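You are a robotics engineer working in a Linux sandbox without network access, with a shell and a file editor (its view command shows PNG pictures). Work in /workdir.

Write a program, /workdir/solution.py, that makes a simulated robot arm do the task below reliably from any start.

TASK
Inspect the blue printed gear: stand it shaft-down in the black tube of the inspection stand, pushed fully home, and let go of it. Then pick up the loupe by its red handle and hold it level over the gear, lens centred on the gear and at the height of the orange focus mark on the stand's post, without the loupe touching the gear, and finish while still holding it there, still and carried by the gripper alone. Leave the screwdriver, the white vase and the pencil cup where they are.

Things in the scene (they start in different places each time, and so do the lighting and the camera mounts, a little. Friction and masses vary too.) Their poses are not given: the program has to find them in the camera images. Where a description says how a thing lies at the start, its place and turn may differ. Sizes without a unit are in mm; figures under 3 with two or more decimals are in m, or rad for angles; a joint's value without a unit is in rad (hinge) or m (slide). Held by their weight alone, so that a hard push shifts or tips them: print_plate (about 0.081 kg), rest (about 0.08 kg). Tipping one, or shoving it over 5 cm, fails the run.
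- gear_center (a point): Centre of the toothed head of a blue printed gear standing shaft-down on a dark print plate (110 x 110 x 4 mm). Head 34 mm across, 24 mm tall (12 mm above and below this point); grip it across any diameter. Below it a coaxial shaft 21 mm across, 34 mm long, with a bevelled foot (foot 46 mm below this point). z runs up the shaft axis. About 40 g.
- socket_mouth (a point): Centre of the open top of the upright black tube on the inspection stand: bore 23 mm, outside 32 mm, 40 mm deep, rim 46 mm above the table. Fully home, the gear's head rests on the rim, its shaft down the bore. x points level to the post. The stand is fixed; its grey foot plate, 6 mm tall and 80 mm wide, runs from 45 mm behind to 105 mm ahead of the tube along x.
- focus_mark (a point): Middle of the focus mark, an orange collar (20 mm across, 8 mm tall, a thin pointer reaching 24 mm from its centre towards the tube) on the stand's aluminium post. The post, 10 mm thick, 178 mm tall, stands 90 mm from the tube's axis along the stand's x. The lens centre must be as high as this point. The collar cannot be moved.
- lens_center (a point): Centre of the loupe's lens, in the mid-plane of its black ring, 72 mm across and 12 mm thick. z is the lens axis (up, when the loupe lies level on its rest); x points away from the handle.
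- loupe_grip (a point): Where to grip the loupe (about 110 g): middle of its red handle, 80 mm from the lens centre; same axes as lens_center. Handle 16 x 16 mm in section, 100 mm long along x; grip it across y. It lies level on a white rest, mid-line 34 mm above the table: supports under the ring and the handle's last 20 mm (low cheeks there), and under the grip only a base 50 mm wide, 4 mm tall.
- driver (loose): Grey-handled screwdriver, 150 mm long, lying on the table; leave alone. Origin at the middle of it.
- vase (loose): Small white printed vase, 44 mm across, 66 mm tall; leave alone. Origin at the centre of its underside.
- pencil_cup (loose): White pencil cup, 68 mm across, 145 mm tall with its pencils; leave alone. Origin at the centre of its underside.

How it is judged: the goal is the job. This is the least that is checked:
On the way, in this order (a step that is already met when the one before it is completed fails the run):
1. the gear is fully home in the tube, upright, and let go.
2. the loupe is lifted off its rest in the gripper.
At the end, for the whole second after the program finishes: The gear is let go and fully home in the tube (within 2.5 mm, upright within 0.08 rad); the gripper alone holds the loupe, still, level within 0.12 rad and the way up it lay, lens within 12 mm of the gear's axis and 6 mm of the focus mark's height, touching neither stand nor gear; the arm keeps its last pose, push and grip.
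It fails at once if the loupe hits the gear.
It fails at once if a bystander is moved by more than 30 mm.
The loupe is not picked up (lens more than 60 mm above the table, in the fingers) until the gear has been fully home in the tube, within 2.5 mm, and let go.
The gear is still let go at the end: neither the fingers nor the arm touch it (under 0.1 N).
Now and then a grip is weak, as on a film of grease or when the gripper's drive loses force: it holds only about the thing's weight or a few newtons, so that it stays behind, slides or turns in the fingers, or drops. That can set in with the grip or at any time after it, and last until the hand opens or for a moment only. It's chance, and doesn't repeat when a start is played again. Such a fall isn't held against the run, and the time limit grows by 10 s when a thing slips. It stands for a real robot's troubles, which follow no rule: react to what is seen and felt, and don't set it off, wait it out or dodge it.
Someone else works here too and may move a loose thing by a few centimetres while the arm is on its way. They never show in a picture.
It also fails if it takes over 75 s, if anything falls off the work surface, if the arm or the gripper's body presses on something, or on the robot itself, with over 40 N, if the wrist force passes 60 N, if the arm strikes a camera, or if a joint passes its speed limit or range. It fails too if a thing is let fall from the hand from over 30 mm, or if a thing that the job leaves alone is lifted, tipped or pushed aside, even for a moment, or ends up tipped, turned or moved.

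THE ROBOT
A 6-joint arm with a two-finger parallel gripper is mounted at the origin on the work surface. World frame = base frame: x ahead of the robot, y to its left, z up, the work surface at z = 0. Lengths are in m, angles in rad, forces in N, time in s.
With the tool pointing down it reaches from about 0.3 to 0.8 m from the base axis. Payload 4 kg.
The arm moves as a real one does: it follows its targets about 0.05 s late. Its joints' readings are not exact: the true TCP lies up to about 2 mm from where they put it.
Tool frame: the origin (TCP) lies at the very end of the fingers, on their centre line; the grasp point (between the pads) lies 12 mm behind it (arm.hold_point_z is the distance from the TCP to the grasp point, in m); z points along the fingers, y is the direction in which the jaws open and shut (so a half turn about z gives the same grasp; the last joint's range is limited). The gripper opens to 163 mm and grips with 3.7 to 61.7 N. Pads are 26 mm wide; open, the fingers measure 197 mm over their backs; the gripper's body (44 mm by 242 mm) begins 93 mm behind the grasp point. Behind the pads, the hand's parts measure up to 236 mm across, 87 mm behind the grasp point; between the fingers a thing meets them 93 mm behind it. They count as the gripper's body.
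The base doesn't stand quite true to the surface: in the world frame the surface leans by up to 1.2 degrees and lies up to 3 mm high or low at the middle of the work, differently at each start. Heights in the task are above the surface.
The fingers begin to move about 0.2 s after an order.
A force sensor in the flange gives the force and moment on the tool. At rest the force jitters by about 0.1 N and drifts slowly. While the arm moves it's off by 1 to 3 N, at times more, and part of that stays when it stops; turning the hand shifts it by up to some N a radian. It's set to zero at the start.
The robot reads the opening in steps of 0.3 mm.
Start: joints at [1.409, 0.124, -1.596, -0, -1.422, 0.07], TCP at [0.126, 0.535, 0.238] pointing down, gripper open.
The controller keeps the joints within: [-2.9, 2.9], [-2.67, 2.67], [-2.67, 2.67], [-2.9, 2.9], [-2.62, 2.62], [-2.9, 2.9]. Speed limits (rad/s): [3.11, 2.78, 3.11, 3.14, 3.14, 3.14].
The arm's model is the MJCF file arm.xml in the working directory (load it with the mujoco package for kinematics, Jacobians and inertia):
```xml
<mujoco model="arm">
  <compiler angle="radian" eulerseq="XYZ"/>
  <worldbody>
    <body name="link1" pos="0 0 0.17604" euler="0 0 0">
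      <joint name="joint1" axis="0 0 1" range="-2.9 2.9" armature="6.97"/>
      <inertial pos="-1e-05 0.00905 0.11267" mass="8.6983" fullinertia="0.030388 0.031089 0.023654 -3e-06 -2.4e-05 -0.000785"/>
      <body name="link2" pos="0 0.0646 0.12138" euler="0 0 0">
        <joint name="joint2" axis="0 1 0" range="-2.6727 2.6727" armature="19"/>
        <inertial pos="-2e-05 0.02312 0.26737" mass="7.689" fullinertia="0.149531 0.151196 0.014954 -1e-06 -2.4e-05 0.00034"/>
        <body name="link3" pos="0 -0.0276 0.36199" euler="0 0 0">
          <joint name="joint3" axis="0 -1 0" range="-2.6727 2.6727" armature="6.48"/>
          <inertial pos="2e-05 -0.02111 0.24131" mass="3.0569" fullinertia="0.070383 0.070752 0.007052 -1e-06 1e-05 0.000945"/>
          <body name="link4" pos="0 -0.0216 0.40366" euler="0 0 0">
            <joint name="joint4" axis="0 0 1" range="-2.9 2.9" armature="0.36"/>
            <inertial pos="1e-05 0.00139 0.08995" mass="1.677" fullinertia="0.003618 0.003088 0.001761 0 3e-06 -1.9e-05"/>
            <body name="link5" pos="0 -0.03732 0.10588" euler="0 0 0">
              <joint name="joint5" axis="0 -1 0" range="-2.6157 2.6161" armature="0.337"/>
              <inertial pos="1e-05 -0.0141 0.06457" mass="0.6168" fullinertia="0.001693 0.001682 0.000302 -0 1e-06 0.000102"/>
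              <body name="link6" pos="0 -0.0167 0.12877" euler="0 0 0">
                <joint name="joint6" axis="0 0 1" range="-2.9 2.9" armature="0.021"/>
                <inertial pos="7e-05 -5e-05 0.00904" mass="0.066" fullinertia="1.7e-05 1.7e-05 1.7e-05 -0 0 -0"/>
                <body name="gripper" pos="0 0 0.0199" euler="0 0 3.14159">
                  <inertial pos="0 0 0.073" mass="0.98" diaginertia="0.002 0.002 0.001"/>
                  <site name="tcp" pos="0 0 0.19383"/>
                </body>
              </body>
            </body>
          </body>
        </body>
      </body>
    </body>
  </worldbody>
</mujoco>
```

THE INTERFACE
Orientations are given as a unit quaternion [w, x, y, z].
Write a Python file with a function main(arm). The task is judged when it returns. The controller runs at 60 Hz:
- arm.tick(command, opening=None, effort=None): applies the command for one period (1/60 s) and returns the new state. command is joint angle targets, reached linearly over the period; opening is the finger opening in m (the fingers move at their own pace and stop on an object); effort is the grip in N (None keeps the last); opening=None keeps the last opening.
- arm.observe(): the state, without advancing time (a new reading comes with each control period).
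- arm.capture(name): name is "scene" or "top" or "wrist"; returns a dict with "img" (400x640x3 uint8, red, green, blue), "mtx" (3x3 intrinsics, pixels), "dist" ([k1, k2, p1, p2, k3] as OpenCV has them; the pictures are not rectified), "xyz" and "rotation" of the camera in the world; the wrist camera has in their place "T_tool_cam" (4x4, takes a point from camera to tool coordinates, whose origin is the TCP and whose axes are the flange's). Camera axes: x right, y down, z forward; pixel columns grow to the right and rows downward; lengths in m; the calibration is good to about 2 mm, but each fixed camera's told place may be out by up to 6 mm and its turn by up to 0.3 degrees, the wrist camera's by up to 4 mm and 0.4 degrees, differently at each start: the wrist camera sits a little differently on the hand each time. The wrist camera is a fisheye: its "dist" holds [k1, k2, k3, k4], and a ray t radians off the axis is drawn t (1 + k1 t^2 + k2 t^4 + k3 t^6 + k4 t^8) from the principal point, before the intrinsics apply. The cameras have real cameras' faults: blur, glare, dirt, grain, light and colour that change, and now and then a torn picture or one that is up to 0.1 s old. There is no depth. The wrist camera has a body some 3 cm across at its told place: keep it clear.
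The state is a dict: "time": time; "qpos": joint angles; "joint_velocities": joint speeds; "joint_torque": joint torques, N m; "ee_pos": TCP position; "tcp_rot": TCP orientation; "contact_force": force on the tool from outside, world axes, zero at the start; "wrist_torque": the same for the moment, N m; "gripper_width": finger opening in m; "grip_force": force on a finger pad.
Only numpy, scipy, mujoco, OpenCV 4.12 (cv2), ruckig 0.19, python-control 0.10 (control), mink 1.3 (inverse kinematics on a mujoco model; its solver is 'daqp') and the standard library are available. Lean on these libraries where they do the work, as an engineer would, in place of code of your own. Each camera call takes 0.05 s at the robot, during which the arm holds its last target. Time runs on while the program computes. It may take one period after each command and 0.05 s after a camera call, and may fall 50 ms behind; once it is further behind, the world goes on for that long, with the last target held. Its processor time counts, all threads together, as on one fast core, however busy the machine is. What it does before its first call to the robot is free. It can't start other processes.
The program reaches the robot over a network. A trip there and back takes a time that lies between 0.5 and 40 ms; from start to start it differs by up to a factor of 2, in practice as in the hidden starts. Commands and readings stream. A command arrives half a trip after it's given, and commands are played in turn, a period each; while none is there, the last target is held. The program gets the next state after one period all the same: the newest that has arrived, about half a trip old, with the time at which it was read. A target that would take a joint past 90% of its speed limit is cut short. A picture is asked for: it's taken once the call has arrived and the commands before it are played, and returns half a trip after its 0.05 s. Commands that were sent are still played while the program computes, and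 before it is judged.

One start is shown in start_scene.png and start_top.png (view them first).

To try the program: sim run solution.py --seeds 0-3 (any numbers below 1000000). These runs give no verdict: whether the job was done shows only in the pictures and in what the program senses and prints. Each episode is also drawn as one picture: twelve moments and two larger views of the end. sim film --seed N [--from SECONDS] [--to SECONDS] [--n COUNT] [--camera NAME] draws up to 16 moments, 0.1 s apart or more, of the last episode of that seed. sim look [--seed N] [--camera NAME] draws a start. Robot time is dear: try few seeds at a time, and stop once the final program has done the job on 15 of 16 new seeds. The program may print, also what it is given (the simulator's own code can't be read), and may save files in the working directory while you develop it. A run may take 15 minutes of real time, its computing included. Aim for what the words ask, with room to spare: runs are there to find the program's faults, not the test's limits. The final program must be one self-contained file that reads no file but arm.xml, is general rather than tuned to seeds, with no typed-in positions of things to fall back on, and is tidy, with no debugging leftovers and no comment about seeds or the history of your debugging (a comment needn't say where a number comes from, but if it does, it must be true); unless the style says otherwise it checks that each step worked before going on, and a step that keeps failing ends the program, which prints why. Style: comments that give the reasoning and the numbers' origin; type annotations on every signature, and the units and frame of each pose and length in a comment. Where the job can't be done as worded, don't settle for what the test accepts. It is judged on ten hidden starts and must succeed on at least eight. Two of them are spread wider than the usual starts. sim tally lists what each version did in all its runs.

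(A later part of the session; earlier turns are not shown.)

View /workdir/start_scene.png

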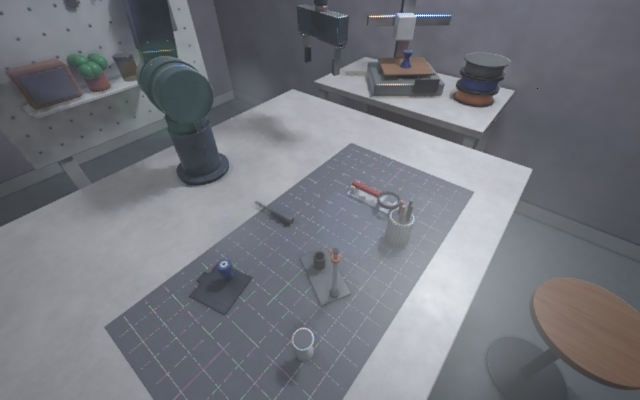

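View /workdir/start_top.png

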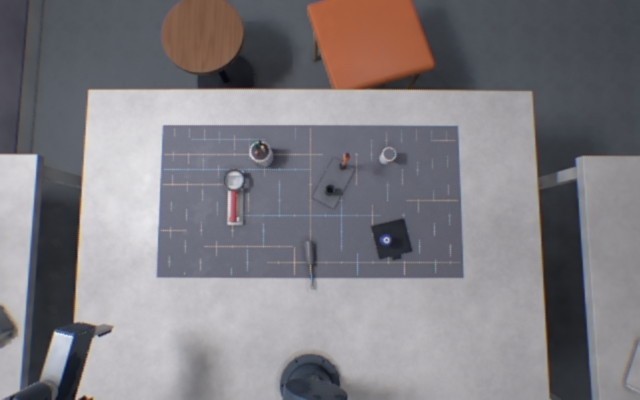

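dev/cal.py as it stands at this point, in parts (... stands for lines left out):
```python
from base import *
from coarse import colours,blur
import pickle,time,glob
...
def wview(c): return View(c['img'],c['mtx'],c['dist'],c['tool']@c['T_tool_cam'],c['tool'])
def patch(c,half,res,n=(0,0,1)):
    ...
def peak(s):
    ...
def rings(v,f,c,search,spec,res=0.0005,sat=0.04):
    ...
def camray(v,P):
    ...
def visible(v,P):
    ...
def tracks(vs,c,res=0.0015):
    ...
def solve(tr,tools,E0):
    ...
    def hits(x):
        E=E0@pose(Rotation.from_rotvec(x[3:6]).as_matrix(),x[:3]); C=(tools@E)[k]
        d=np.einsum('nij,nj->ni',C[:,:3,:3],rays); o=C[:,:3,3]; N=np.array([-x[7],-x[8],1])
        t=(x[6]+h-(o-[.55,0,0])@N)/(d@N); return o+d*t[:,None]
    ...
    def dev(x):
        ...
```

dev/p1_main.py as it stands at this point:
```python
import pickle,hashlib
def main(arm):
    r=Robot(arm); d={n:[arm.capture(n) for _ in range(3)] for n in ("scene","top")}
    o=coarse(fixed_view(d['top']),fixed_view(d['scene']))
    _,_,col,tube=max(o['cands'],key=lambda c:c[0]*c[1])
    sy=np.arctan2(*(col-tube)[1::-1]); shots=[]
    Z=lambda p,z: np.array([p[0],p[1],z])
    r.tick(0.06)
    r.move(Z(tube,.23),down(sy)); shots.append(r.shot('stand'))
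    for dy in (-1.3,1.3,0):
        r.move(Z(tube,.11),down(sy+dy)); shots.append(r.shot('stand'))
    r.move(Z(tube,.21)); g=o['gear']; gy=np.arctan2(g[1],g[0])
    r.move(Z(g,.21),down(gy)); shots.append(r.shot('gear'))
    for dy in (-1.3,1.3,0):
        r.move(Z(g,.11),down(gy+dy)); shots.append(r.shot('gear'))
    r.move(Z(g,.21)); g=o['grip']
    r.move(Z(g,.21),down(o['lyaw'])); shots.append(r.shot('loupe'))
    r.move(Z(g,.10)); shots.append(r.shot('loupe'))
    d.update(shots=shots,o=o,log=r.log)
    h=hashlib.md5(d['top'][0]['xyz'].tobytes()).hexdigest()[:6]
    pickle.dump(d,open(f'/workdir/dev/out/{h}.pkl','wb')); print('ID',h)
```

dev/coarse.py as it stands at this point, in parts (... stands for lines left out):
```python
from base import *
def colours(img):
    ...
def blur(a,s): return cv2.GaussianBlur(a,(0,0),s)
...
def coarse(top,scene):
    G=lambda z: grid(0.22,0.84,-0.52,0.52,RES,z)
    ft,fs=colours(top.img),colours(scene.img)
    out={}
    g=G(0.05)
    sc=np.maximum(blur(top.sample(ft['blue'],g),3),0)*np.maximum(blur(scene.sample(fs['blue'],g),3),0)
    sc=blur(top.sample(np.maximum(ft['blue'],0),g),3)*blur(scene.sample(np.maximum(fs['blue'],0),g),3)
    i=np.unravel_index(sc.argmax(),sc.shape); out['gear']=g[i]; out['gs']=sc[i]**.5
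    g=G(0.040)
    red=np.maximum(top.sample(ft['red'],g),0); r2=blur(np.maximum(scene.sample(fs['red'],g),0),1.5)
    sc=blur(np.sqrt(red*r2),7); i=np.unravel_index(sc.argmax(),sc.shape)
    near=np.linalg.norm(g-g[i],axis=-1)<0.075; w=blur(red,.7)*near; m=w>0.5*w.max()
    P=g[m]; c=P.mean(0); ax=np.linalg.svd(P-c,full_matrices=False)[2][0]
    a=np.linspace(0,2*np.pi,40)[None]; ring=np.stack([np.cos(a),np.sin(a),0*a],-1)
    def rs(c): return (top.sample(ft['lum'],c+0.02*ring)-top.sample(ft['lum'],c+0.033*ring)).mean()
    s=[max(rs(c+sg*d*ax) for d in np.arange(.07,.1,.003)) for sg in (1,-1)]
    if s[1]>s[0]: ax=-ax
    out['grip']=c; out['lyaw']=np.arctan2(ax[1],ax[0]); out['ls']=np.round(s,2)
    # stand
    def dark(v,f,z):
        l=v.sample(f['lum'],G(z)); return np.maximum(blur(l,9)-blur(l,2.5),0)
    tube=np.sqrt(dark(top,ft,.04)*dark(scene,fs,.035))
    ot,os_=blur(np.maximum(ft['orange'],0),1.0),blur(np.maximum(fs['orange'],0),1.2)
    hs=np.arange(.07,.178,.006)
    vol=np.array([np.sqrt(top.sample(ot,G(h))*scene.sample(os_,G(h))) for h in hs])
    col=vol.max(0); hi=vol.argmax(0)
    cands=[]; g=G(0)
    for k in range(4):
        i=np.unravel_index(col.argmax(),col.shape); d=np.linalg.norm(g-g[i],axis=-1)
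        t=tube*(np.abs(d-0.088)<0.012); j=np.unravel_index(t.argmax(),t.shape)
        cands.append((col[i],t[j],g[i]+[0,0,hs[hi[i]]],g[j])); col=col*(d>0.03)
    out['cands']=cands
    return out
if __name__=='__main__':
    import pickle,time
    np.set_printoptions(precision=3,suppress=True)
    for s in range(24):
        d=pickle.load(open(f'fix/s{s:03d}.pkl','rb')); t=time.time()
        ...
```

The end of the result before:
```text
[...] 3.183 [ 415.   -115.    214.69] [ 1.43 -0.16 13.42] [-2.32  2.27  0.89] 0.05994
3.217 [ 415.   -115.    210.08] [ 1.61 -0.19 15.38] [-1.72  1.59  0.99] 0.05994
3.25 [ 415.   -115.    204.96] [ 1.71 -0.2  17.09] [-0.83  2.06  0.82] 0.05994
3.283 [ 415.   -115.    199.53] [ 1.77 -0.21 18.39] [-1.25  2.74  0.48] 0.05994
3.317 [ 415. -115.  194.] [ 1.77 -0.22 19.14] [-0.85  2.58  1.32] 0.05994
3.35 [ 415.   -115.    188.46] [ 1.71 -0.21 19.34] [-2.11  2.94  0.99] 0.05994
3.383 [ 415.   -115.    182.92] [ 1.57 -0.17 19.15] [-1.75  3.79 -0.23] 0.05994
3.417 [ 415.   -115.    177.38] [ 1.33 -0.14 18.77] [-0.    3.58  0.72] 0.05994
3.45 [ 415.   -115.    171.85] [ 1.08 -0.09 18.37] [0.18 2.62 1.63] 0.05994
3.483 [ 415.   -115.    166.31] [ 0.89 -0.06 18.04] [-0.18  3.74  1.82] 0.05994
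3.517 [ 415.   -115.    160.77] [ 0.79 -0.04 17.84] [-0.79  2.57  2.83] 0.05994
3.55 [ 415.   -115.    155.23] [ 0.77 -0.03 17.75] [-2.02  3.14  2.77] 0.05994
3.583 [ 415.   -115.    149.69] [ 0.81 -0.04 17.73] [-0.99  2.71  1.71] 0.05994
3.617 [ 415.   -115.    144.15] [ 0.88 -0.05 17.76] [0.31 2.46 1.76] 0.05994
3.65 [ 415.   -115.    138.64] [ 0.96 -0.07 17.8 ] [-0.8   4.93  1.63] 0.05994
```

```bash
cd /workdir/dev; python - <<'E'
import pickle,numpy as np
import matplotlib; matplotlib.use('Agg'); import matplotlib.pyplot as plt
d=pickle.load(open('w/s008.pkl','rb')); L=d['log']
t=np.array([s['time'] for T,s in L]); e=np.array([s['ee_pos']-T[:3,3] for T,s in L])*1000
f,a=plt.subplots(4,1,figsize=(18,12)); a[0].plot(t,e,'.-'); a[0].set_ylim(-5,5); a[1].plot(t,[T[:3,3] for T,s in L]); a[2].plot(t,[s['contact_force'] for T,s in L]);a[3].plot(t,[s['wrist_torque'] for T,s in L])
for c in d['shots']: a[0].axvline(c['t'],c='k')
for x in a: x.grid()
plt.tight_layout();plt.savefig('m.png')
E
```

View /workdir/dev/m.png

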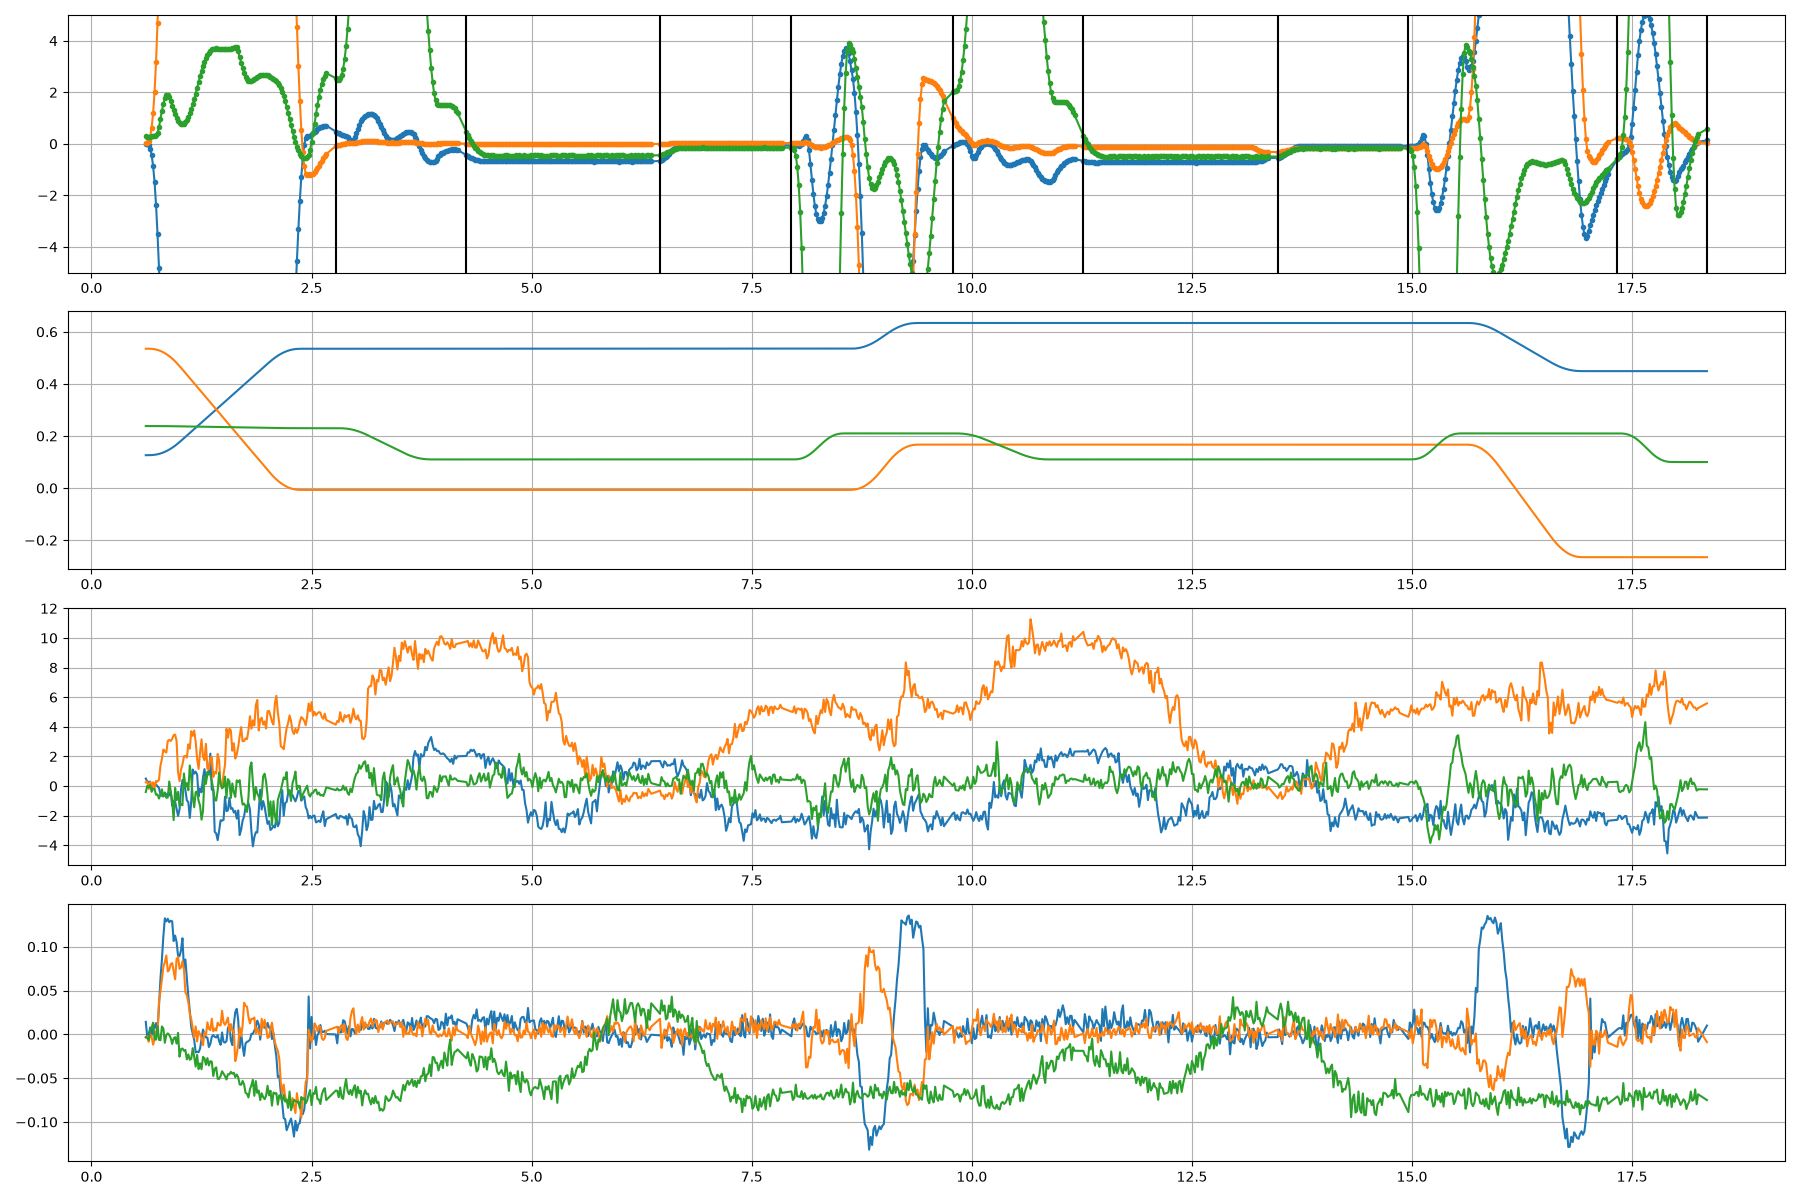

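```bash
cd /workdir; cat > dev/part1.py <<'E'
from __future__ import annotations

from collections import deque
from dataclasses import dataclass, field
from typing import Any, Callable, Optional, Sequence

import cv2
import mink
import mujoco
import numpy as np
from numpy import ndarray as Array
from ruckig import InputParameter, Ruckig, Synchronization, Trajectory
from scipy.optimize import least_squares
from scipy.spatial.transform import Rotation

cv2.setNumThreads(1)  # every thread's time is charged, so more threads gain nothing

DT = 1 / 60  # s, control period
UP = np.array([0.0, 0.0, 1.0])
FLIP = np.diag([1.0, -1.0, -1.0])  # tool axes in the table frame when pointing down at yaw 0

# Sizes from the task's description, in m; heights are above the table.
HEAD_RADIUS, HEAD_HALF = 0.017, 0.012
SHAFT_RADIUS, FOOT_DROP = 0.0105, 0.046  # FOOT_DROP: from the gear's centre to its foot
PLATE_TOP = 0.004
RIM_HEIGHT = 0.046
POST_OFFSET, POST_HEIGHT = 0.090, 0.178
COLLAR_RADIUS, COLLAR_HALF = 0.010, 0.004
RING_RADIUS, RING_HALF = 0.036, 0.006
HANDLE_HALF, GRIP_TO_LENS, REST_HEIGHT = 0.008, 0.080, 0.034
CUP_RADIUS, CUP_HEIGHT = 0.034, 0.145
PAD_OFFSET = 0.0115  # from the TCP back to the grasp point

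# Circular edges as (radius in m, weight); a positive weight means brighter outwards.
# The radii were read off radial brightness profiles of wrist pictures.
HUB_EDGES = ((0.0091, -1.0), (0.0035, 1.0))  # white disc with a dark dot on the gear's top
RIM_EDGES = ((0.0118, 1.0), (0.0145, -0.5), (0.0158, 0.5))  # the tube's rim, lighter than its walls

TRAVEL_HEIGHT = POST_HEIGHT + 0.030  # m, TCP: the empty fingers clear everything
LOOK_HEIGHT = 0.110  # m, TCP: close pictures, with the hand's body still 30 mm above the post


class TaskError(Exception):
    """A step has failed for good; the message says why."""


# ---------------------------------------------------------------------------- geometry

def rigid(rotation: Array, origin: Array) -> Array:
    """4x4 transform from a 3x3 rotation and an origin (m)."""
    matrix = np.eye(4)
    matrix[:3, :3], matrix[:3, 3] = rotation, origin
    return matrix


def apply(matrix: Array, points: Array) -> Array:
    """Points (..., 3) in m, taken through a 4x4 transform."""
    return points @ matrix[:3, :3].T + matrix[:3, 3]


def frame_of(pose: Array) -> Array:
    """4x4 transform of a pose [x, y, z (m), yaw, pitch, roll (rad)]."""
    return rigid(Rotation.from_euler("ZYX", pose[3:]).as_matrix(), pose[:3])


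def pose_of(matrix: Array) -> Array:
    """Inverse of frame_of."""
    return np.r_[matrix[:3, 3], Rotation.from_matrix(matrix[:3, :3]).as_euler("ZYX")]


def level(point: Array, height: float, yaw: float) -> Array:
    """Level pose over a point (m), at a height (m) and yaw (rad); table frame."""
    return np.array([point[0], point[1], height, yaw, 0.0, 0.0])


def heading(yaw: float) -> Array:
    """Level unit vector at a yaw (rad)."""
    return np.array([np.cos(yaw), np.sin(yaw), 0.0])


def bearing(vector: Array) -> float:
    """Yaw (rad) of a vector."""
    return float(np.arctan2(vector[1], vector[0]))


def wrap(angle: float) -> float:
    """The angle (rad) brought into [-pi, pi)."""
    return (angle + np.pi) % (2 * np.pi) - np.pi


def gap(a: Array, b: Array) -> Array:
    """Level distance (m) between points."""
    return np.linalg.norm(a[..., :2] - b[..., :2], axis=-1)


def patch(centre: Array, half: float, step: float) -> Array:
    """Level square grid (n, n, 3) about a centre; x runs down the rows; all in m."""
    ticks = np.arange(-round(half / step), round(half / step) + 1) * step
    x, y = np.meshgrid(ticks, ticks, indexing="ij")
    return centre + np.stack([x, y, np.zeros_like(x)], -1)


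def circle(count: int) -> Array:
    """Unit vectors (count, 3) evenly spaced round the z axis, the first along x."""
    angles = np.arange(count) * 2 * np.pi / count
    return np.stack([np.cos(angles), np.sin(angles), np.zeros(count)], -1)


# ---------------------------------------------------------------------------- cameras

@dataclass
class Calibration:
    """What the pictures have shown about the set-up."""

    table: Array = field(default_factory=lambda: np.eye(4))  # table frame -> world, m
    mount: Array = field(default_factory=lambda: np.eye(4))  # true wrist camera -> told one, m


def blur(image: Array, sigma: float) -> Array:
    """Gaussian blur; sigma in pixels."""
    return cv2.GaussianBlur(image, (0, 0), sigma)


class View:
    """The mean of a few pictures from one place, with the camera's model."""

    def __init__(self, shots: Sequence[dict], calibration: Calibration,
                 tool: Optional[Array] = None) -> None:
        """`tool` (4x4, tool -> world, m) is given for the wrist camera only."""
        self.shot, self.calibration, self.tool = shots[0], calibration, tool
        image = sum(shot["img"].astype(np.float32) for shot in shots) / len(shots)
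        # Most of the work surface is grey, so its median colour is the colour of the light.
        sample = image[60:260:4, 160:480:4].reshape(-1, 3) + 4
        tint = np.median(sample / sample[:, 1:2], axis=0)
        red, green, blue = cv2.split((blur(image, 0.6) + 4) / tint)
        total = (red + green + blue) / 3 + 20  # the offset keeps grain in dark parts from counting
        self.light = np.log(total)  # edges in a logarithm don't depend on the exposure
        self.blue = (blue - np.maximum(red, green)) / total
        self.red = (red - green - np.abs(green - blue)) / total
        self.orange = (red - blue + np.minimum(red - green, 3 * (green - blue))) / 2 / total

    @property
    def camera(self) -> Array:
        """4x4, camera -> table frame, m."""
        if self.tool is None:
            turn = Rotation.from_quat(self.shot["rotation"], scalar_first=True).as_matrix()
            world = rigid(turn, self.shot["xyz"])
        else:
            world = self.tool @ self.shot["T_tool_cam"] @ self.calibration.mount
        return np.linalg.inv(self.calibration.table) @ world

    @property
    def hand(self) -> Array:
        """4x4, hand frame -> table frame (m), when the wrist picture was taken."""
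        return np.linalg.inv(self.calibration.table) @ self.tool @ rigid(FLIP, np.zeros(3))

    def rays(self, points: Array) -> Array:
        """Unit rays in the camera frame towards points (m, table frame)."""
        local = apply(np.linalg.inv(self.camera), points)
        return local / np.linalg.norm(local, axis=-1, keepdims=True)

    def project(self, points: Array) -> Array:
        """Pixels (..., 2) of points (m, table frame)."""
        x, y, z = np.moveaxis(apply(np.linalg.inv(self.camera), points), -1, 0)
        k, matrix = self.shot["dist"], self.shot["mtx"]
        if self.tool is None:
            x, y = x / z, y / z
            r2 = x * x + y * y
            gain = 1 + r2 * (k[0] + r2 * (k[1] + r2 * k[4]))
            u = x * gain + 2 * k[2] * x * y + k[3] * (r2 + 2 * x * x)
            v = y * gain + 2 * k[3] * x * y + k[2] * (r2 + 2 * y * y)
        else:
            r = np.hypot(x, y) + 1e-12
            t = np.arctan2(r, z)
            t2 = t * t
            gain = t * (1 + t2 * (k[0] + t2 * (k[1] + t2 * (k[2] + t2 * k[3])))) / r
            u, v = x * gain, y * gain
        return np.stack([matrix[0, 0] * u + matrix[0, 2], matrix[1, 1] * v + matrix[1, 2]], -1)

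    def sample(self, channel: Array, points: Array) -> Array:
        """A channel's values where a grid of points (n, m, 3; m, table frame) is seen."""
        return read_pixels(channel, self.project(points))

    def sees(self, points: Array) -> Array:
        """Whether points (m, table frame) are in the wrist picture and clear of the hand.

        The fingers reach up to row 225 about the middle columns, the body to row 280.
        """
        u, v = np.moveaxis(self.project(points), -1, 0)
        return (u > 15) & (u < 625) & (v > 15) & (v < np.where(np.abs(u - 312) < 130, 212, 268))


def read_pixels(channel: Array, pixels: Array) -> Array:
    """A channel interpolated at pixels (n, m, 2)."""
    return cv2.remap(channel, pixels.astype(np.float32), None, cv2.INTER_LINEAR,
                     borderMode=cv2.BORDER_REPLICATE)


def vertex(before: Array, middle: Array, after: Array) -> Array:
    """Offset, in samples, of the top of the parabola through three samples."""
    return np.clip(0.5 * (before - after) / np.minimum(before - 2 * middle + after, -1e-9), -1, 1)


def peak(score: Array) -> tuple[Array, float]:
    """Offset (cells, from the middle) and height of a score map's maximum."""
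    inner = score[1:-1, 1:-1]
    i, j = np.add(np.unravel_index(inner.argmax(), inner.shape), 1)
    place = np.array([i + vertex(*score[i - 1:i + 2, j]), j + vertex(*score[i, j - 1:j + 2])])
    return place - (np.array(score.shape) - 1) / 2, float(score[i, j])


def find_circles(views: Sequence[View], guess: Array, reach: float,
                 edges: Sequence[tuple[float, float]]) -> tuple[Array, float]:
    """Centre of level concentric edges within `reach` of `guess` (m, table frame), and a score.

    The picture is resampled in the circles' plane. Only the direction of its gradients
    counts, so that a glint or a shadow cannot outvote a faint edge; 1 is a perfect score.
    """
    step = 0.0005  # m, about two thirds of a pixel in a close picture
    size = max(radius for radius, _ in edges) + 0.002
    offsets = patch(np.zeros(3), size, step)[..., :2]
    distance = np.linalg.norm(offsets, axis=-1, keepdims=True) + 1e-9
    weight = sum(sign * np.exp(-0.5 * ((distance - radius) / step) ** 2) for radius, sign in edges)
    template = (offsets / distance * weight / np.abs(weight).sum()).astype(np.float32)
    grid = patch(guess, reach + size, step)
    directions = []
    for view in views:
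        slope = np.dstack(np.gradient(blur(view.sample(view.light, grid), 0.8)))
        directions.append(slope / (np.linalg.norm(slope, axis=-1, keepdims=True) + 0.03))
    offset, score = peak(cv2.matchTemplate(np.mean(directions, axis=0), template, cv2.TM_CCORR))
    return guess + np.r_[offset * step, 0.0], score


def triangulate(views: Sequence[View], points: Sequence[Array], height_sigma: float) -> Array:
    """The point (m, table frame) nearest the sight lines through `points`, one for each view.

    The height at which they were sought is kept as a prior, good to `height_sigma` (m).
    """
    ray_sigma = 0.0003  # m, scatter of sight lines about a target in close pictures
    matrix = np.outer(UP, UP) * (ray_sigma / height_sigma) ** 2
    target = matrix @ points[0]
    for view, point in zip(views, points):
        ray = point - view.camera[:3, 3]
        across = np.eye(3) - np.outer(ray, ray) / (ray @ ray)
        matrix, target = matrix + across, target + across @ point
    return np.linalg.solve(matrix, target)


@dataclass
class Outline:
    """Points on the side wall of a prism that stands along z; m, the object's frame."""

    points: Array  # (n, 3), in the mid-plane
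    normals: Array  # (n, 3), outwards
    half: float  # half the prism's height
    channel: str  # the channel of a View in which the edge shows
    sign: float  # +1 if that channel rises outwards

    def silhouette(self, frame: Array, view: View) -> tuple[Array, Array]:
        """Pixels (n, 2) of the silhouette and their outward unit normals; frame: object -> table."""
        eye = apply(np.linalg.inv(frame), view.camera[:3, 3])
        # Where the wall faces the camera its lower edge is the silhouette, elsewhere the upper.
        facing = np.sum((eye - self.points) * self.normals, axis=1) > 0
        edge = self.points + np.outer(np.where(facing, -self.half, self.half), UP)
        pixels, along, out = view.project(apply(frame, np.stack(
            [edge, edge + 1e-3 * np.cross(UP, self.normals), edge + 1e-3 * self.normals])))
        normals = (along - pixels)[:, ::-1] * [1, -1]
        normals *= np.sign(np.sum(normals * (out - pixels), axis=1, keepdims=True))
        return pixels, normals / (np.linalg.norm(normals, axis=1, keepdims=True) + 1e-12)

    def edges(self, frame: Array, view: View, reach: float) -> tuple[Array, Array, Array]:
        """Strongest edges within `reach` pixels of the silhouette: pixels, normals, strengths."""
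        pixels, normals = self.silhouette(frame, view)
        steps = np.arange(-reach - 1, reach + 1.1, 0.5)
        profile = read_pixels(getattr(view, self.channel),
                              pixels[:, None] + normals[:, None] * steps[:, None])
        slope = self.sign * (profile[:, 2:] - profile[:, :-2])
        rows, best = np.arange(len(slope)), slope[:, 1:-1].argmax(axis=1) + 1
        shift = steps[best + 1] + 0.5 * vertex(*(slope[rows, best + k] for k in (-1, 0, 1)))
        return pixels + normals * shift[:, None], normals, slope[rows, best]


def fit_outlines(views: Sequence[View], outlines: Sequence[Outline], place: Callable[[Array], Array],
                 start: Array, sigma: Array, reaches: Sequence[float]) -> tuple[Array, Array]:
    """Fit a model to the edges in the pictures, searching less far (pixels) in each round.

    `place` turns parameters into the object's frame (4x4, object -> table, m); `sigma` says
    how well `start` is known. Returns the parameters and, for each outline, the share of
    its points that found an edge within a pixel.
    """
    pairs = [(view, outline) for view in views for outline in outlines]
    values = start
    for reach in reaches:
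        found = [outline.edges(place(values), view, reach) for view, outline in pairs]
        clear = np.concatenate([strength for _, _, strength in found]) > 0.03  # above the grain

        def misses(trial: Array) -> Array:
            """Distances (pixels) from the silhouette to the edges."""
            frame = place(trial)
            return np.concatenate([np.sum((outline.silhouette(frame, view)[0] - pixels) * normals, 1)
                                   for (view, outline), (pixels, normals, _) in zip(pairs, found)])

        values = least_squares(lambda trial: np.r_[misses(trial)[clear], (trial - start) / sigma],
                               values, x_scale=sigma, loss="cauchy", f_scale=reach / 4,
                               max_nfev=5).x
    good = (clear & (np.abs(misses(values)) < 1.0)).reshape(len(views), -1).mean(axis=0)
    splits = np.cumsum([len(outline.points) for outline in outlines])[:-1]
    return values, np.array([part.mean() for part in np.split(good, splits)])


# ---------------------------------------------------------------------------- self-calibration

def track_surface(views: Sequence[View], centre: Array,
                  keep: Callable[[Array], Array]) -> list[list[tuple[int, Array]]]:
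    """Match marks on the table between wrist views: per mark, (view's index, camera-frame ray).

    `centre` (m, table frame) is the middle of the area; `keep` says which points may be used.
    Seen in the table's plane a mark looks alike from everywhere, so plain correlation does.
    """
    step, size, reach = 0.0015, 9, 10  # m per cell; half a template and search range, in cells
    edge = size + reach
    grid = patch(centre * [1, 1, 0], 0.25, step)
    plans = [view.sample(view.light, grid) for view in views]
    plans = [np.clip(blur(plan, 0.8) - blur(plan, 3), -0.02, 0.15) for plan in plans]
    mask = np.pad((views[0].sees(grid) & keep(grid))[edge:-edge, edge:-edge], edge)
    corners = cv2.goodFeaturesToTrack(plans[0], 80, 0.03, 15, mask=mask.astype(np.uint8), blockSize=7)
    tracks = []
    for j, i in [] if corners is None else corners[:, 0].astype(int):
        template = plans[0][i - size:i + size + 1, j - size:j + size + 1]
        track = [(0, views[0].rays(grid[i, j]))]
        for index, view in enumerate(views[1:], start=1):
            window = plans[index][i - edge:i + edge + 1, j - edge:j + edge + 1]
            offset, score = peak(cv2.matchTemplate(window, template, cv2.TM_CCOEFF_NORMED))
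            if score > 0.75 and view.sees(grid[i, j]):
                track.append((index, view.rays(grid[i, j] + np.r_[offset * step, 0.0])))
        if len(track) > 1:
            tracks.append(track)
    return tracks


def calibrate(views: Sequence[View], tracks: Sequence[Sequence[tuple[int, Array]]],
              centre: Array) -> tuple[Calibration, float]:
    """Find the wrist camera's mount and the table's plane; also returns the median misfit (m).

    All rays to one mark must meet on the table. The first view is taken from another place
    than the rest, so it gets a small shift of its own for the play in the joints.
    `centre` (m, world frame) is the point about which the table's lean is expressed.
    """
    mark = np.array([n for n, track in enumerate(tracks) for _ in track])
    index = np.array([k for track in tracks for k, _ in track])
    rays = np.array([ray for track in tracks for _, ray in track])
    told = np.array([view.tool @ view.shot["T_tool_cam"] for view in views])
    # Priors, about the task's stated tolerances: mount shift (m) and turn (rad), table height (m)
    # and lean (rad), and the first view's shift (m).
    sigma = np.array([0.0025] * 3 + [0.005] * 3 + [0.003] + [0.015] * 2 + [0.0003] * 2)

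    def unpack(values: Array) -> Calibration:
        """The calibration that a parameter vector stands for."""
        lean = Rotation.from_rotvec([*values[7:9], 0.0]).as_matrix()
        pivot = centre * [1, 1, 0]
        return Calibration(rigid(lean, pivot + values[6] * UP - lean @ pivot),
                           rigid(Rotation.from_rotvec(values[3:6]).as_matrix(), values[:3]))

    def scatter(values: Array) -> Array:
        """Where each ray meets the table (m), from the mean of its mark's rays."""
        trial = unpack(values)
        cameras = (np.linalg.inv(trial.table) @ told @ trial.mount)[index]
        eyes, ways = cameras[:, :3, 3], np.einsum("nij,nj->ni", cameras[:, :3, :3], rays)
        hits = (eyes - ways * eyes[:, 2:] / ways[:, 2:])[:, :2] + np.outer(index == 0, values[9:])
        means = np.stack([np.bincount(mark, hits[:, axis]) for axis in (0, 1)], 1)
        return hits - (means / np.bincount(mark)[:, None])[mark]

    values = np.zeros(len(sigma))
    for loss in ("soft_l1", "cauchy"):
        values = least_squares(lambda trial: np.r_[scatter(trial).ravel() / 0.0005, trial / sigma],
                               values, x_scale=sigma, loss=loss, max_nfev=15).x
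    return unpack(values), float(np.median(np.linalg.norm(scatter(values), axis=1)))


# ---------------------------------------------------------------------------- the arm

class Robot:
    """Straight-line motion, grip and sensing, in hand poses (table frame)."""

    def __init__(self, arm: Any) -> None:
        self.arm, self.calibration = arm, Calibration()
        self.kinematics = mink.Configuration(mujoco.MjModel.from_xml_path("arm.xml"))
        self.task = mink.FrameTask("tcp", "site", position_cost=1.0, orientation_cost=0.3)
        self.state = arm.observe()
        self.recent = deque([self.state], maxlen=30)  # the last half second of states
        self.kinematics.update(self.state["qpos"])
        self.target = self.pose  # the hand pose last commanded

    @property
    def tool(self) -> Array:
        """4x4, tool -> world (m), as the joints report it."""
        turn = Rotation.from_quat(self.state["tcp_rot"], scalar_first=True).as_matrix()
        return rigid(turn, self.state["ee_pos"])

    @property
    def pose(self) -> Array:
        """The measured hand pose (m, rad; table frame)."""
        return pose_of(np.linalg.inv(self.calibration.table) @ self.tool @ rigid(FLIP, np.zeros(3)))

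    @property
    def width(self) -> float:
        """Finger opening, m."""
        return self.state["gripper_width"]

    def mean(self, key: str, count: int) -> Array:
        """Mean of a reading over the last `count` periods."""
        return np.mean([state[key] for state in list(self.recent)[-count:]], axis=0)

    def adopt(self, calibration: Calibration) -> None:
        """Switch to a new calibration (all views follow) without moving the arm."""
        world = self.calibration.table @ frame_of(self.target)
        self.calibration.table, self.calibration.mount = calibration.table, calibration.mount
        self.target = pose_of(np.linalg.inv(calibration.table) @ world)

    def tick(self, opening: Optional[float] = None, effort: Optional[float] = None) -> None:
        """Send the joint targets for one period; opening in m, effort in N."""
        self.state = self.arm.tick(self.kinematics.q, opening, effort)
        self.recent.append(self.state)

    def command(self, pose: Array) -> None:
        """Command a hand pose (m, rad; table frame) close to the last, for one period."""
        goal = self.calibration.table @ frame_of(pose) @ rigid(FLIP, np.zeros(3))
        self.task.set_target(mink.SE3.from_matrix(goal))
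        for _ in range(2):  # two Newton steps leave microns for a step this small
            step = mink.solve_ik(self.kinematics, [self.task], 1.0, "daqp", 1e-6, limits=[])
            self.kinematics.integrate_inplace(step, 1.0)
        self.target = pose.copy()
        self.tick()

    def wait(self, seconds: float) -> None:
        """Hold the pose."""
        for _ in range(round(seconds / DT)):
            self.tick()

    def move(self, goal: Array, speed: float = 0.4, accel: float = 1.2,
             stop: Optional[Callable[[], bool]] = None) -> bool:
        """Go straight to a hand pose (table frame; m/s, m/s^2). False if `stop` ended it early."""
        start, goal = self.target.copy(), goal.copy()
        for pose in (start, goal):  # yaw counted from the arm's bearing keeps the last joint in range
            pose[3] = bearing(pose) + wrap(pose[3] - bearing(pose))
        length = max(np.linalg.norm(goal[:3] - start[:3]), 1e-6)
        angle = max(np.linalg.norm(goal[3:] - start[3:]), 1e-6)
        # The base's swing adds to the last joint's speed, so the hand turns slower on a long way.
        spin = 2.2 if gap(start, goal) < 0.03 else 1.4  # rad/s
        request = InputParameter(1)
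        request.current_position, request.target_position = [0.0], [1.0]
        request.max_velocity = [min(speed / length, spin / angle)]
        request.max_acceleration = [min(accel / length, 5 * accel / angle)]
        request.max_jerk = [10 * request.max_acceleration[0]]
        profile = Trajectory(1)
        Ruckig(1).calculate(request, profile)
        for time in np.arange(DT, profile.duration + DT, DT):
            self.command(start + (goal - start) * profile.at_time(min(time, profile.duration))[0][0])
            if stop is not None and stop():
                return False
        return True

    def shift(self, offset: Array, speed: float = 0.4, accel: float = 1.2,
              stop: Optional[Callable[[], bool]] = None) -> bool:
        """Move by an offset (m, table frame), as `move` does."""
        return self.move(self.target + np.r_[offset, 0, 0, 0], speed, accel, stop)

    def settle(self, limit: float = 0.9) -> None:
        """Wait, at most `limit` s, for the creep after a move to end.

        The arm must have been still for longer than a stale picture can be old (0.1 s).
        """
        self.wait(0.2)
        for _ in range(round((limit - 0.2) / DT)):
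            if np.linalg.norm(self.state["ee_pos"] - self.recent[-9]["ee_pos"]) < 0.00025:
                return
            self.tick()

    def look(self, limit: float = 0.9) -> View:
        """A wrist view from the arm at rest (settling for at most `limit` s)."""
        self.settle(limit)
        before = self.state["ee_pos"]
        shots = [self.arm.capture("wrist") for _ in range(2)]
        self.tick()
        tool = self.tool
        tool[:3, 3] = (tool[:3, 3] + before) / 2
        return View(shots, self.calibration, tool)

    def survey(self) -> tuple[View, View]:
        """Views from the top and the scene camera."""
        top, scene = (View([self.arm.capture(name) for _ in range(3)], self.calibration)
                      for name in ("top", "scene"))
        return top, scene

    def fingers(self, opening: float, effort: Optional[float] = None) -> None:
        """Order an opening (m) and a grip (N), and wait until the fingers have stopped."""
        self.tick(opening, effort)
        self.wait(0.3)  # they start 0.2 s after the order
        for _ in range(round(2.5 / DT)):
            if abs(self.width - self.recent[-7]["gripper_width"]) < 0.0002:
                return
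            self.tick()
E
cat > dev/part2.py <<'E'


# ---------------------------------------------------------------------------- finding things

MAP_STEP = 0.003  # m, about a pixel of the top camera


def work_area(height: float) -> Array:
    """Grid (n, m, 3) over the table in front of the arm, at a height; m, table frame."""
    x, y = np.meshgrid(np.arange(0.20, 0.87, MAP_STEP), np.arange(-0.55, 0.55, MAP_STEP), indexing="ij")
    return np.stack([x, y, np.full_like(x, height)], -1)


def best(score: Array, grid: Array) -> tuple[Array, float]:
    """The grid point (m) with the highest score, and that score."""
    cell = np.unravel_index(score.argmax(), score.shape)
    return grid[cell], float(score[cell])


def agreed(views: Sequence[View], channel: str, grid: Array, sigma: float) -> Array:
    """How strongly both fixed cameras see a colour on a grid; sigma (cells) is the thing's size."""
    first, second = (blur(np.maximum(view.sample(getattr(view, channel), grid), 0), sigma)
                     for view in views)
    return np.sqrt(first * second)


def spot_gear(views: Sequence[View], height: float) -> Array:
    grid = work_area(height)
    point, score = best(agreed(views, "blue", grid, 3), grid)
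    if score < 0.05:
        raise TaskError("the fixed cameras see no blue gear")
    return point


def spot_loupe(views: Sequence[View], height: float) -> Array:
    top, grid = views[0], work_area(height)
    middle, score = best(blur(agreed(views, "red", grid, 1), 7), grid)
    if score < 0.03:
        raise TaskError("the fixed cameras see no red handle")
    red = blur(top.sample(top.red, grid), 0.7) * (gap(grid, middle) < 0.075)
    points = grid[red > 0.5 * red.max()]
    middle = points.mean(axis=0)
    axis = np.linalg.svd(points - middle, full_matrices=False)[2][0]
    # The ring is at the end where a dark circle surrounds a lighter lens.
    spans = np.r_[-0.11:-0.06:0.002, 0.06:0.11:0.002]
    centres = (middle + np.outer(spans, axis))[:, None]
    inner, ring = (top.sample(top.light, centres + radius * circle(40)) for radius in (0.020, 0.033))
    span = spans[(inner - ring).mean(axis=1).argmax()]
    yaw = bearing(span * axis)
    return level(middle + span * axis - GRIP_TO_LENS * heading(yaw), height, yaw)


def spot_cup(views: Sequence[View]) -> Array:
    """cup: white wall of 34 mm radius round a dark inside"""
    top = views[0]
    grid = work_area(0.09)
    light = top.sample(top.light, grid)
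    r = np.linalg.norm(patch(np.zeros(3), 0.05, MAP_STEP), axis=-1)
    inside = cv2.filter2D(light, -1, ((r < 0.024) / np.sum(r < 0.024)).astype(np.float32))
    wall = cv2.filter2D(light, -1, ((abs(r - 0.033) < 0.003) / np.sum(abs(r - 0.033) < 0.003)).astype(np.float32))
    pencils = blur(np.maximum(agreed(views, "orange", work_area(0.12), 2), 0), 4)
    return best(np.maximum(wall - inside, 0) * pencils, grid)[0]


@dataclass
class Stand:
    tube: Array  # centre of the tube's mouth; m, table frame
    yaw: float  # rad, from the tube to the post
    focus: float  # m, the focus mark's height above the table

    @property
    def post(self) -> Array:
        """The focus mark's centre; m, table frame."""
        return (self.tube + POST_OFFSET * heading(self.yaw)) * [1, 1, 0] + self.focus * UP


def spot_stand(views: Sequence[View], others: Sequence[Array]) -> Stand:
    grid = work_area(0.0)
    free = np.all([gap(grid, other) > 0.055 for other in others], axis=0)
    lights = [view.sample(view.light, work_area(RIM_HEIGHT - 0.008)) for view in views]
    dark = np.sqrt(np.prod([np.maximum(blur(light, 9) - blur(light, 2.5), 0) for light in lights], 0)) * free
    heights = np.arange(RIM_HEIGHT + 2 * HEAD_HALF + 0.01, POST_HEIGHT, 0.007)
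    volume = np.array([agreed(views, "orange", work_area(height), 1) for height in heights])
    collar, candidates = volume.max(axis=0) * free, []
    for _ in range(4):
        post, orange = best(collar, grid)
        distance = gap(grid, post)
        tube, black = best(dark * (np.abs(distance - POST_OFFSET) < 0.012), grid)
        focus = heights[volume[:, distance == 0].argmax()]
        candidates.append((orange * black, Stand(tube + RIM_HEIGHT * UP, bearing(post - tube), focus)))
        collar = collar * (distance > 0.03)
    score, stand = max(candidates, key=lambda candidate: candidate[0])
    if score < 0.01:
        raise TaskError("the fixed cameras see no orange collar beside a black tube")
    return stand


def loupe_outlines(rear: float) -> list[Outline]:
    around = circle(48)
    around = around[around[:, 0] > -0.9]
    along = np.arange(rear, 0.040, 0.003)
    sides = np.repeat([[0.0, 1.0, 0.0], [0.0, -1.0, 0.0]], len(along), axis=0)
    return [Outline(RING_RADIUS * around + [GRIP_TO_LENS, 0, 0], around, RING_HALF, "light", 1.0),
            Outline(np.outer(np.tile(along, 2), [1, 0, 0]) + HANDLE_HALF * sides, sides, HANDLE_HALF, "red", -1.0)]


def fit_collar(views: Sequence[View], stand: Stand) -> tuple[Stand, float]:
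    around = circle(32)
    around = around[around[:, 0] > -0.9]  # not where the pointer sticks out
    outline = Outline(COLLAR_RADIUS * around, around, COLLAR_HALF, "orange", -1.0)
    # Sweep
    yaws, heights = stand.yaw + np.arange(-0.3, 0.3, 0.01), np.arange(0.075, POST_HEIGHT, 0.001)
    grid = np.array([Stand(stand.tube, yaw, 0.0).post for yaw in yaws])[:, None] + np.outer(heights, UP)
    score = np.prod([view.sample(blur(np.maximum(view.orange, 0), 6), grid) + 0.02 for view in views], axis=0)
    post = best(score, grid)[0]
    values, share = fit_outlines(views, [outline],
        lambda v: frame_of(level(Stand(stand.tube, *v).post, v[1], v[0])),
        np.array([bearing(post - stand.tube), post[2]]), np.array([0.1, 0.01]), (6, 3, 2))
    return Stand(stand.tube, *values), float(share[0])


def main(arm: Any) -> None:
    robot = Robot(arm)
    robot.tick(0.06)
    fixed = robot.survey()
    gear, loupe, cup = spot_gear(fixed, 0.05), spot_loupe(fixed, 0.04), spot_cup(fixed)
    stand = spot_stand(fixed, [gear, loupe, cup])
    print("coarse", gear, loupe, cup, stand)
    station = stand.tube - 0.02 * heading(stand.yaw)
    robot.move(level(station, TRAVEL_HEIGHT + 0.02, stand.yaw))
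    views = [robot.look()]
    for turn in (1.4, 0.0, -1.4):
        robot.move(level(station, LOOK_HEIGHT, stand.yaw + turn))
        views.append(robot.look())
    keep = lambda p: (gap(p, stand.tube + 0.03 * heading(stand.yaw)) > 0.10) & (gap(p, gear) > 0.09) & (gap(p, loupe) > 0.07)
    tracks = track_surface(views, stand.tube + 0.05 * heading(stand.yaw), keep)
    cal, misfit = calibrate(views, tracks, stand.tube)
    robot.adopt(cal)
    print("cal", len(tracks), misfit * 1000, pose_of(cal.mount) * 1000, pose_of(cal.table) * 1000)
    c, s = find_circles(views[1:], stand.tube, 0.025, RIM_EDGES)
    each = [find_circles([v], c, 0.003, RIM_EDGES) for v in views[1:]]
    t = triangulate(views[1:], [e[0] for e in each], 0.002)
    print("tube", c * 1000, s, [((e[0] - c)[:2] * 1000, round(e[1], 2)) for e in each], (t - c) * 1000)
    stand.tube = np.r_[t[:2], RIM_HEIGHT]
    stand, share = fit_collar([views[1], views[3]], stand)
    print("collar", stand, share)
    robot.move(level(station, TRAVEL_HEIGHT, stand.yaw - 0.7))
    yaw = bearing(gear)
    robot.move(level(gear, TRAVEL_HEIGHT, yaw - 1.4))
    top = PLATE_TOP + FOOT_DROP + HEAD_HALF
    v = robot.look(0.4)
    hub, s = find_circles([v], np.r_[gear[:2], top], 0.06, HUB_EDGES)
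    gv = []
    for turn in (-1.4, 0):
        robot.move(level(hub, LOOK_HEIGHT, yaw + turn))
        gv.append(robot.look())
    each = [find_circles([v], hub, 0.01, HUB_EDGES) for v in gv]
    h = triangulate(gv, [e[0] for e in each], 0.003)
    print("hub", hub * 1000, s, [((e[0] - h) * 1000, round(e[1], 2)) for e in each], h * 1000)
    robot.move(level(h, h[2] - HEAD_HALF - PAD_OFFSET + 0.002, yaw), 0.15)
    robot.settle()
    robot.fingers(0.0, 30.0)
    def inhand(tag, z):
        v = robot.look(0.5)
        p, s = find_circles([v], apply(v.hand, np.array([0, 0, z])), 0.015, HUB_EDGES)
        p = apply(np.linalg.inv(v.hand), p)
        print(tag, round(robot.state["time"], 1), p * 1000, round(s, 2), robot.width, robot.state["grip_force"])
        return p
    z = h[2] - robot.pose[2]
    p = inhand("gripped", z)
    robot.shift(0.012 * UP, 0.1)
    p = inhand("lifted", z)
    foot = p - [0, 0, FOOT_DROP + HEAD_HALF]
    robot.move(level(h, TRAVEL_HEIGHT - 0.10, yaw))
    robot.move(level(stand.tube - 0.04 * heading(stand.yaw), RIM_HEIGHT + 0.012 - foot[2], stand.yaw), 0.3)
    p = inhand("carried", z)
    foot = p - [0, 0, FOOT_DROP + HEAD_HALF]
    v = robot.look(0.3)
    c, s = find_circles([v], stand.tube, 0.005, RIM_EDGES)
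    print("tube again", (c - stand.tube) * 1000, s)
    goal = level(stand.tube - frame_of(robot.target)[:3, :3] @ foot, RIM_HEIGHT + 0.004 - foot[2], stand.yaw)
    robot.move(goal, 0.1, 0.5)
    robot.settle()
    f0 = robot.mean("contact_force", 10)
    print("insert at", robot.state["time"], (robot.pose - goal) * 1000)
    ok = robot.shift(-0.046 * UP, 0.02, 0.3, lambda: (robot.mean("contact_force", 3) - f0)[2] > 8)
    robot.wait(0.3)
    print("stopped", ok, robot.state["time"], (robot.pose - goal) * 1000, (robot.target - goal) * 1000, robot.mean("contact_force", 10) - f0)
    inhand("pushed", z)
    robot.fingers(0.06)
    robot.move(level(goal, LOOK_HEIGHT, stand.yaw), 0.2)
    v = robot.look()
    c, s = find_circles([v], stand.tube + 2 * HEAD_HALF * UP, 0.02, HUB_EDGES)
    print("home", (c - stand.tube) * 1000, s)
    robot.move(level(goal, TRAVEL_HEIGHT, stand.yaw))
    robot.move(level(loupe, TRAVEL_HEIGHT, loupe[3]))
    v = robot.look(0.4)
    edges = ((RING_RADIUS, 1.0), (0.029, -1.0))
    c, s = find_circles([v], np.r_[(loupe[:3] + GRIP_TO_LENS * heading(loupe[3]))[:2], REST_HEIGHT + RING_HALF], 0.05, edges)
    loupe = level(c - GRIP_TO_LENS * heading(loupe[3]), REST_HEIGHT, loupe[3])
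    sig = np.array([0.01, 0.01, 0.002, 0.2, 0.01, 0.01])
    loupe, share = fit_outlines([v], loupe_outlines(-0.045), frame_of, loupe, sig, (8, 3))
    print("loupe", s, loupe * 1000, share)
    robot.move(level(loupe, 0.09, loupe[3]))
    v = robot.look()
    loupe, share = fit_outlines([v], loupe_outlines(-0.045), frame_of, loupe, sig, (4, 2))
    print("loupe", loupe * 1000, share)
    robot.move(level(loupe, REST_HEIGHT - PAD_OFFSET, loupe[3]), 0.15)
    robot.settle()
    robot.fingers(0.0, 60.0)
    held = np.array([0, PAD_OFFSET, 0.0])
    def inhand2(tag):
        v = robot.look(0.5)
        val, share = fit_outlines([v], loupe_outlines(0.0), lambda q: v.hand @ frame_of(np.array([q[0], q[3], q[1], 0, q[2], 0])), np.r_[held, 0], np.array([0.005, 0.003, 0.2, 0.002]), (8, 3, 2))
        print(tag, round(robot.state["time"], 1), val * 1000, share, robot.width, robot.state["grip_force"], robot.mean("wrist_torque", 10))
        return val
    inhand2("gripped")
    robot.shift(0.015 * UP, 0.1)
    inhand2("lifted")
    zz = stand.focus - PAD_OFFSET
    robot.move(level(loupe, zz, loupe[3]), 0.3)
    robot.move(level(stand.tube - 0.15 * heading(stand.yaw), zz, stand.yaw), 0.3)
    inhand2("carried")
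    robot.move(level(stand.tube - 0.08 * heading(stand.yaw), zz, stand.yaw), 0.3)
    inhand2("final")
    robot.wait(1)
    inhand2("final")
E
cat > dev/rec.py <<'E'


import pickle as _pk, hashlib as _hl, traceback as _tb
_main = main
class _Rec:
    def __init__(s, arm): s.a=arm; s.log=[]; s.shots=[]; s.fixed=[]; s.hold_point_z=arm.hold_point_z; s.st=None; s.n=0
    def observe(s): s.st=s.a.observe(); return s.st
    def tick(s,q,o=None,e=None):
        s.st=s.a.tick(q,o,e); s.log.append((np.array(q),o,e,s.st)); return s.st
    def capture(s,n):
        c=s.a.capture(n); d=dict(c,tag=n,t=s.st['time'],st=s.st,n=len(s.log))
        (s.shots if n=='wrist' else s.fixed).append(d); return c
def main(arm):
    np.set_printoptions(precision=3,suppress=True,linewidth=200)
    r=_Rec(arm)
    try: _main(r)
    finally:
        h=_hl.md5(r.fixed[0]['xyz'].tobytes()).hexdigest()[:6]; print('ID',h)
        _pk.dump(dict(log=r.log,shots=r.shots,fixed=r.fixed),open(f'/workdir/dev/out/{h}.pkl','wb'))
E
cat dev/part1.py dev/part2.py > dev/sol.py; cat dev/sol.py dev/rec.py > dev/p2.py
cd dev; cat > tc.py <<'E'
from sol import *
import pickle,time
np.set_printoptions(precision=3,suppress=True)
for s in range(24):
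    d=pickle.load(open(f'fix/s{s:03d}.pkl','rb')); t=time.time(); c=Calibration()
    f=[View(d[n],c) for n in('top','scene')]
    g,l,cup=spot_gear(f,.05),spot_loupe(f,.04),spot_cup(f); st=spot_stand(f,[g,l,cup])
    print(s,round(time.time()-t,2),g[:2],l[[0,1,3]],cup[:2],st.tube[:2],round(st.yaw,2),round(st.focus,3), 'g-cup',gap(g,cup).round(2),'g-post',gap(g,st.post).round(2),'l-post',gap(l,st.post).round(2))
E
python tc.py
```

```text
0 0.31 [0.47  0.305] [ 0.456 -0.185  0.092] [0.701 0.218] [0.563 0.038] -0.41 0.15 g-cup 0.25 g-post 0.35 l-post 0.27
1 0.19 [0.635 0.254] [ 0.529 -0.246 -0.088] [0.764 0.245] [ 0.62  -0.037] 0.49 0.129 g-cup 0.13 g-post 0.26 l-post 0.3
2 0.23 [ 0.548 -0.304] [0.486 0.251 0.201] [0.74  0.191] [ 0.623 -0.049] -0.42 0.122 g-cup 0.53 g-post 0.27 l-post 0.4
3 0.18 [0.575 0.314] [ 0.427 -0.354  0.205] [0.743 0.248] [0.509 0.035] 0.03 0.136 g-cup 0.18 g-post 0.28 l-post 0.43
4 0.17 [ 0.593 -0.325] [0.43  0.17  0.039] [0.761 0.194] [0.599 0.083] -0.42 0.143 g-cup 0.55 g-post 0.38 l-post 0.28
5 0.17 [ 0.593 -0.37 ] [0.515 0.242 0.262] [0.752 0.17 ] [ 0.518 -0.085] -0.24 0.115 g-cup 0.56 g-post 0.26 l-post 0.36
6 0.18 [0.635 0.293] [ 0.437 -0.395  0.222] [0.779 0.224] [ 0.455 -0.076] -0.13 0.143 g-cup 0.16 g-post 0.39 l-post 0.33
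7 0.19 [ 0.563 -0.166] [0.413 0.355 0.289] [0.749 0.191] [0.572 0.125] -0.28 0.122 g-cup 0.4 g-post 0.28 l-post 0.35
8 0.18 [0.632 0.167] [ 0.453 -0.265  0.185] [0.725 0.236] [ 0.536 -0.007] 0.29 0.129 g-cup 0.12 g-post 0.15 l-post 0.33
9 0.18 [0.572 0.143] [ 0.429 -0.276  0.549] [0.776 0.221] [0.614 0.002] 0.3 0.15 g-cup 0.22 g-post 0.17 l-post 0.41
10 0.18 [0.59  0.254] [ 0.479 -0.309  0.295] [0.77  0.224] [0.566 0.008] -0.36 0.143 g-cup 0.18 g-post 0.28 l-post 0.33
11 0.17 [0.509 0.35 ] [ 0.399 -0.315 -0.781] [0.68  0.197] [ 0.416 -0.115] -0.43 0.101 g-cup 0.23 g-post 0.5 l-post 0.19
12 0.19 [0.443 0.275] [ 0.483 -0.21   0.193] [0.788 0.221] [0.548 0.062] -0.29 0.129 g-cup 0.35 g-post 0.31 l-post 0.29
13 0.19 [ 0.491 -0.154] [0.409 0.237 0.561] [0.743 0.209] [0.536 0.044] -0.24 0.136 g-cup 0.44 g-post 0.22 l-post 0.3
14 0.2 [0.41  0.215] [ 0.514 -0.315 -0.002] [0.8   0.215] [0.626 0.038] 0.35 0.143 g-cup 0.39 g-post 0.33 l-post 0.43
15 0.2 [ 0.506 -0.163] [ 0.554  0.28  -0.063] [0.743 0.215] [ 0.602 -0.004] -0.45 0.129 g-cup 0.45 g-post 0.21 l-post 0.35
16 0.2 [ 0.455 -0.253] [0.515 0.089 0.507] [0.74  0.227] [ 0.536 -0.109] -0.14 0.143 g-cup 0.56 g-post 0.22 l-post 0.24
17 0.19 [0.455 0.347] [ 0.494 -0.26   0.467] [0.755 0.188] [ 0.539 -0.109] -0.14 0.115 g-cup 0.34 g-post 0.5 l-post 0.19
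18 0.19 [0.431 0.245] [ 0.404 -0.38  -0.245] [0.731 0.212] [0.602 0.074] -0.43 0.136 g-cup 0.3 g-post 0.33 l-post 0.5
19 0.18 [ 0.533 -0.292] [0.355 0.331 0.142] [0.734 0.194] [0.446 0.047] -0.48 0.15 g-cup 0.53 g-post 0.3 l-post 0.37
20 0.18 [ 0.539 -0.163] [ 0.347  0.39  -0.225] [0.698 0.236] [0.524 0.026] 0.07 0.115 g-cup 0.43 g-post 0.21 l-post 0.45
21 0.17 [ 0.617 -0.19 ] [0.506 0.243 0.533] [0.641 0.059] [0.563 0.083] 2.14 0.115 g-cup 0.25 g-post 0.36 l-post 0.08
22 0.19 [0.56  0.311] [ 0.529 -0.257  0.234] [0.734 0.206] [ 0.575 -0.031] 0.13 0.15 g-cup 0.2 g-post 0.35 l-post 0.27
23 0.21 [0.437 0.323] [ 0.392 -0.275  0.147] [0.764 0.206] [ 0.545 -0.079] -0.37 0.129 g-cup 0.35 g-post 0.48 l-post 0.29
```

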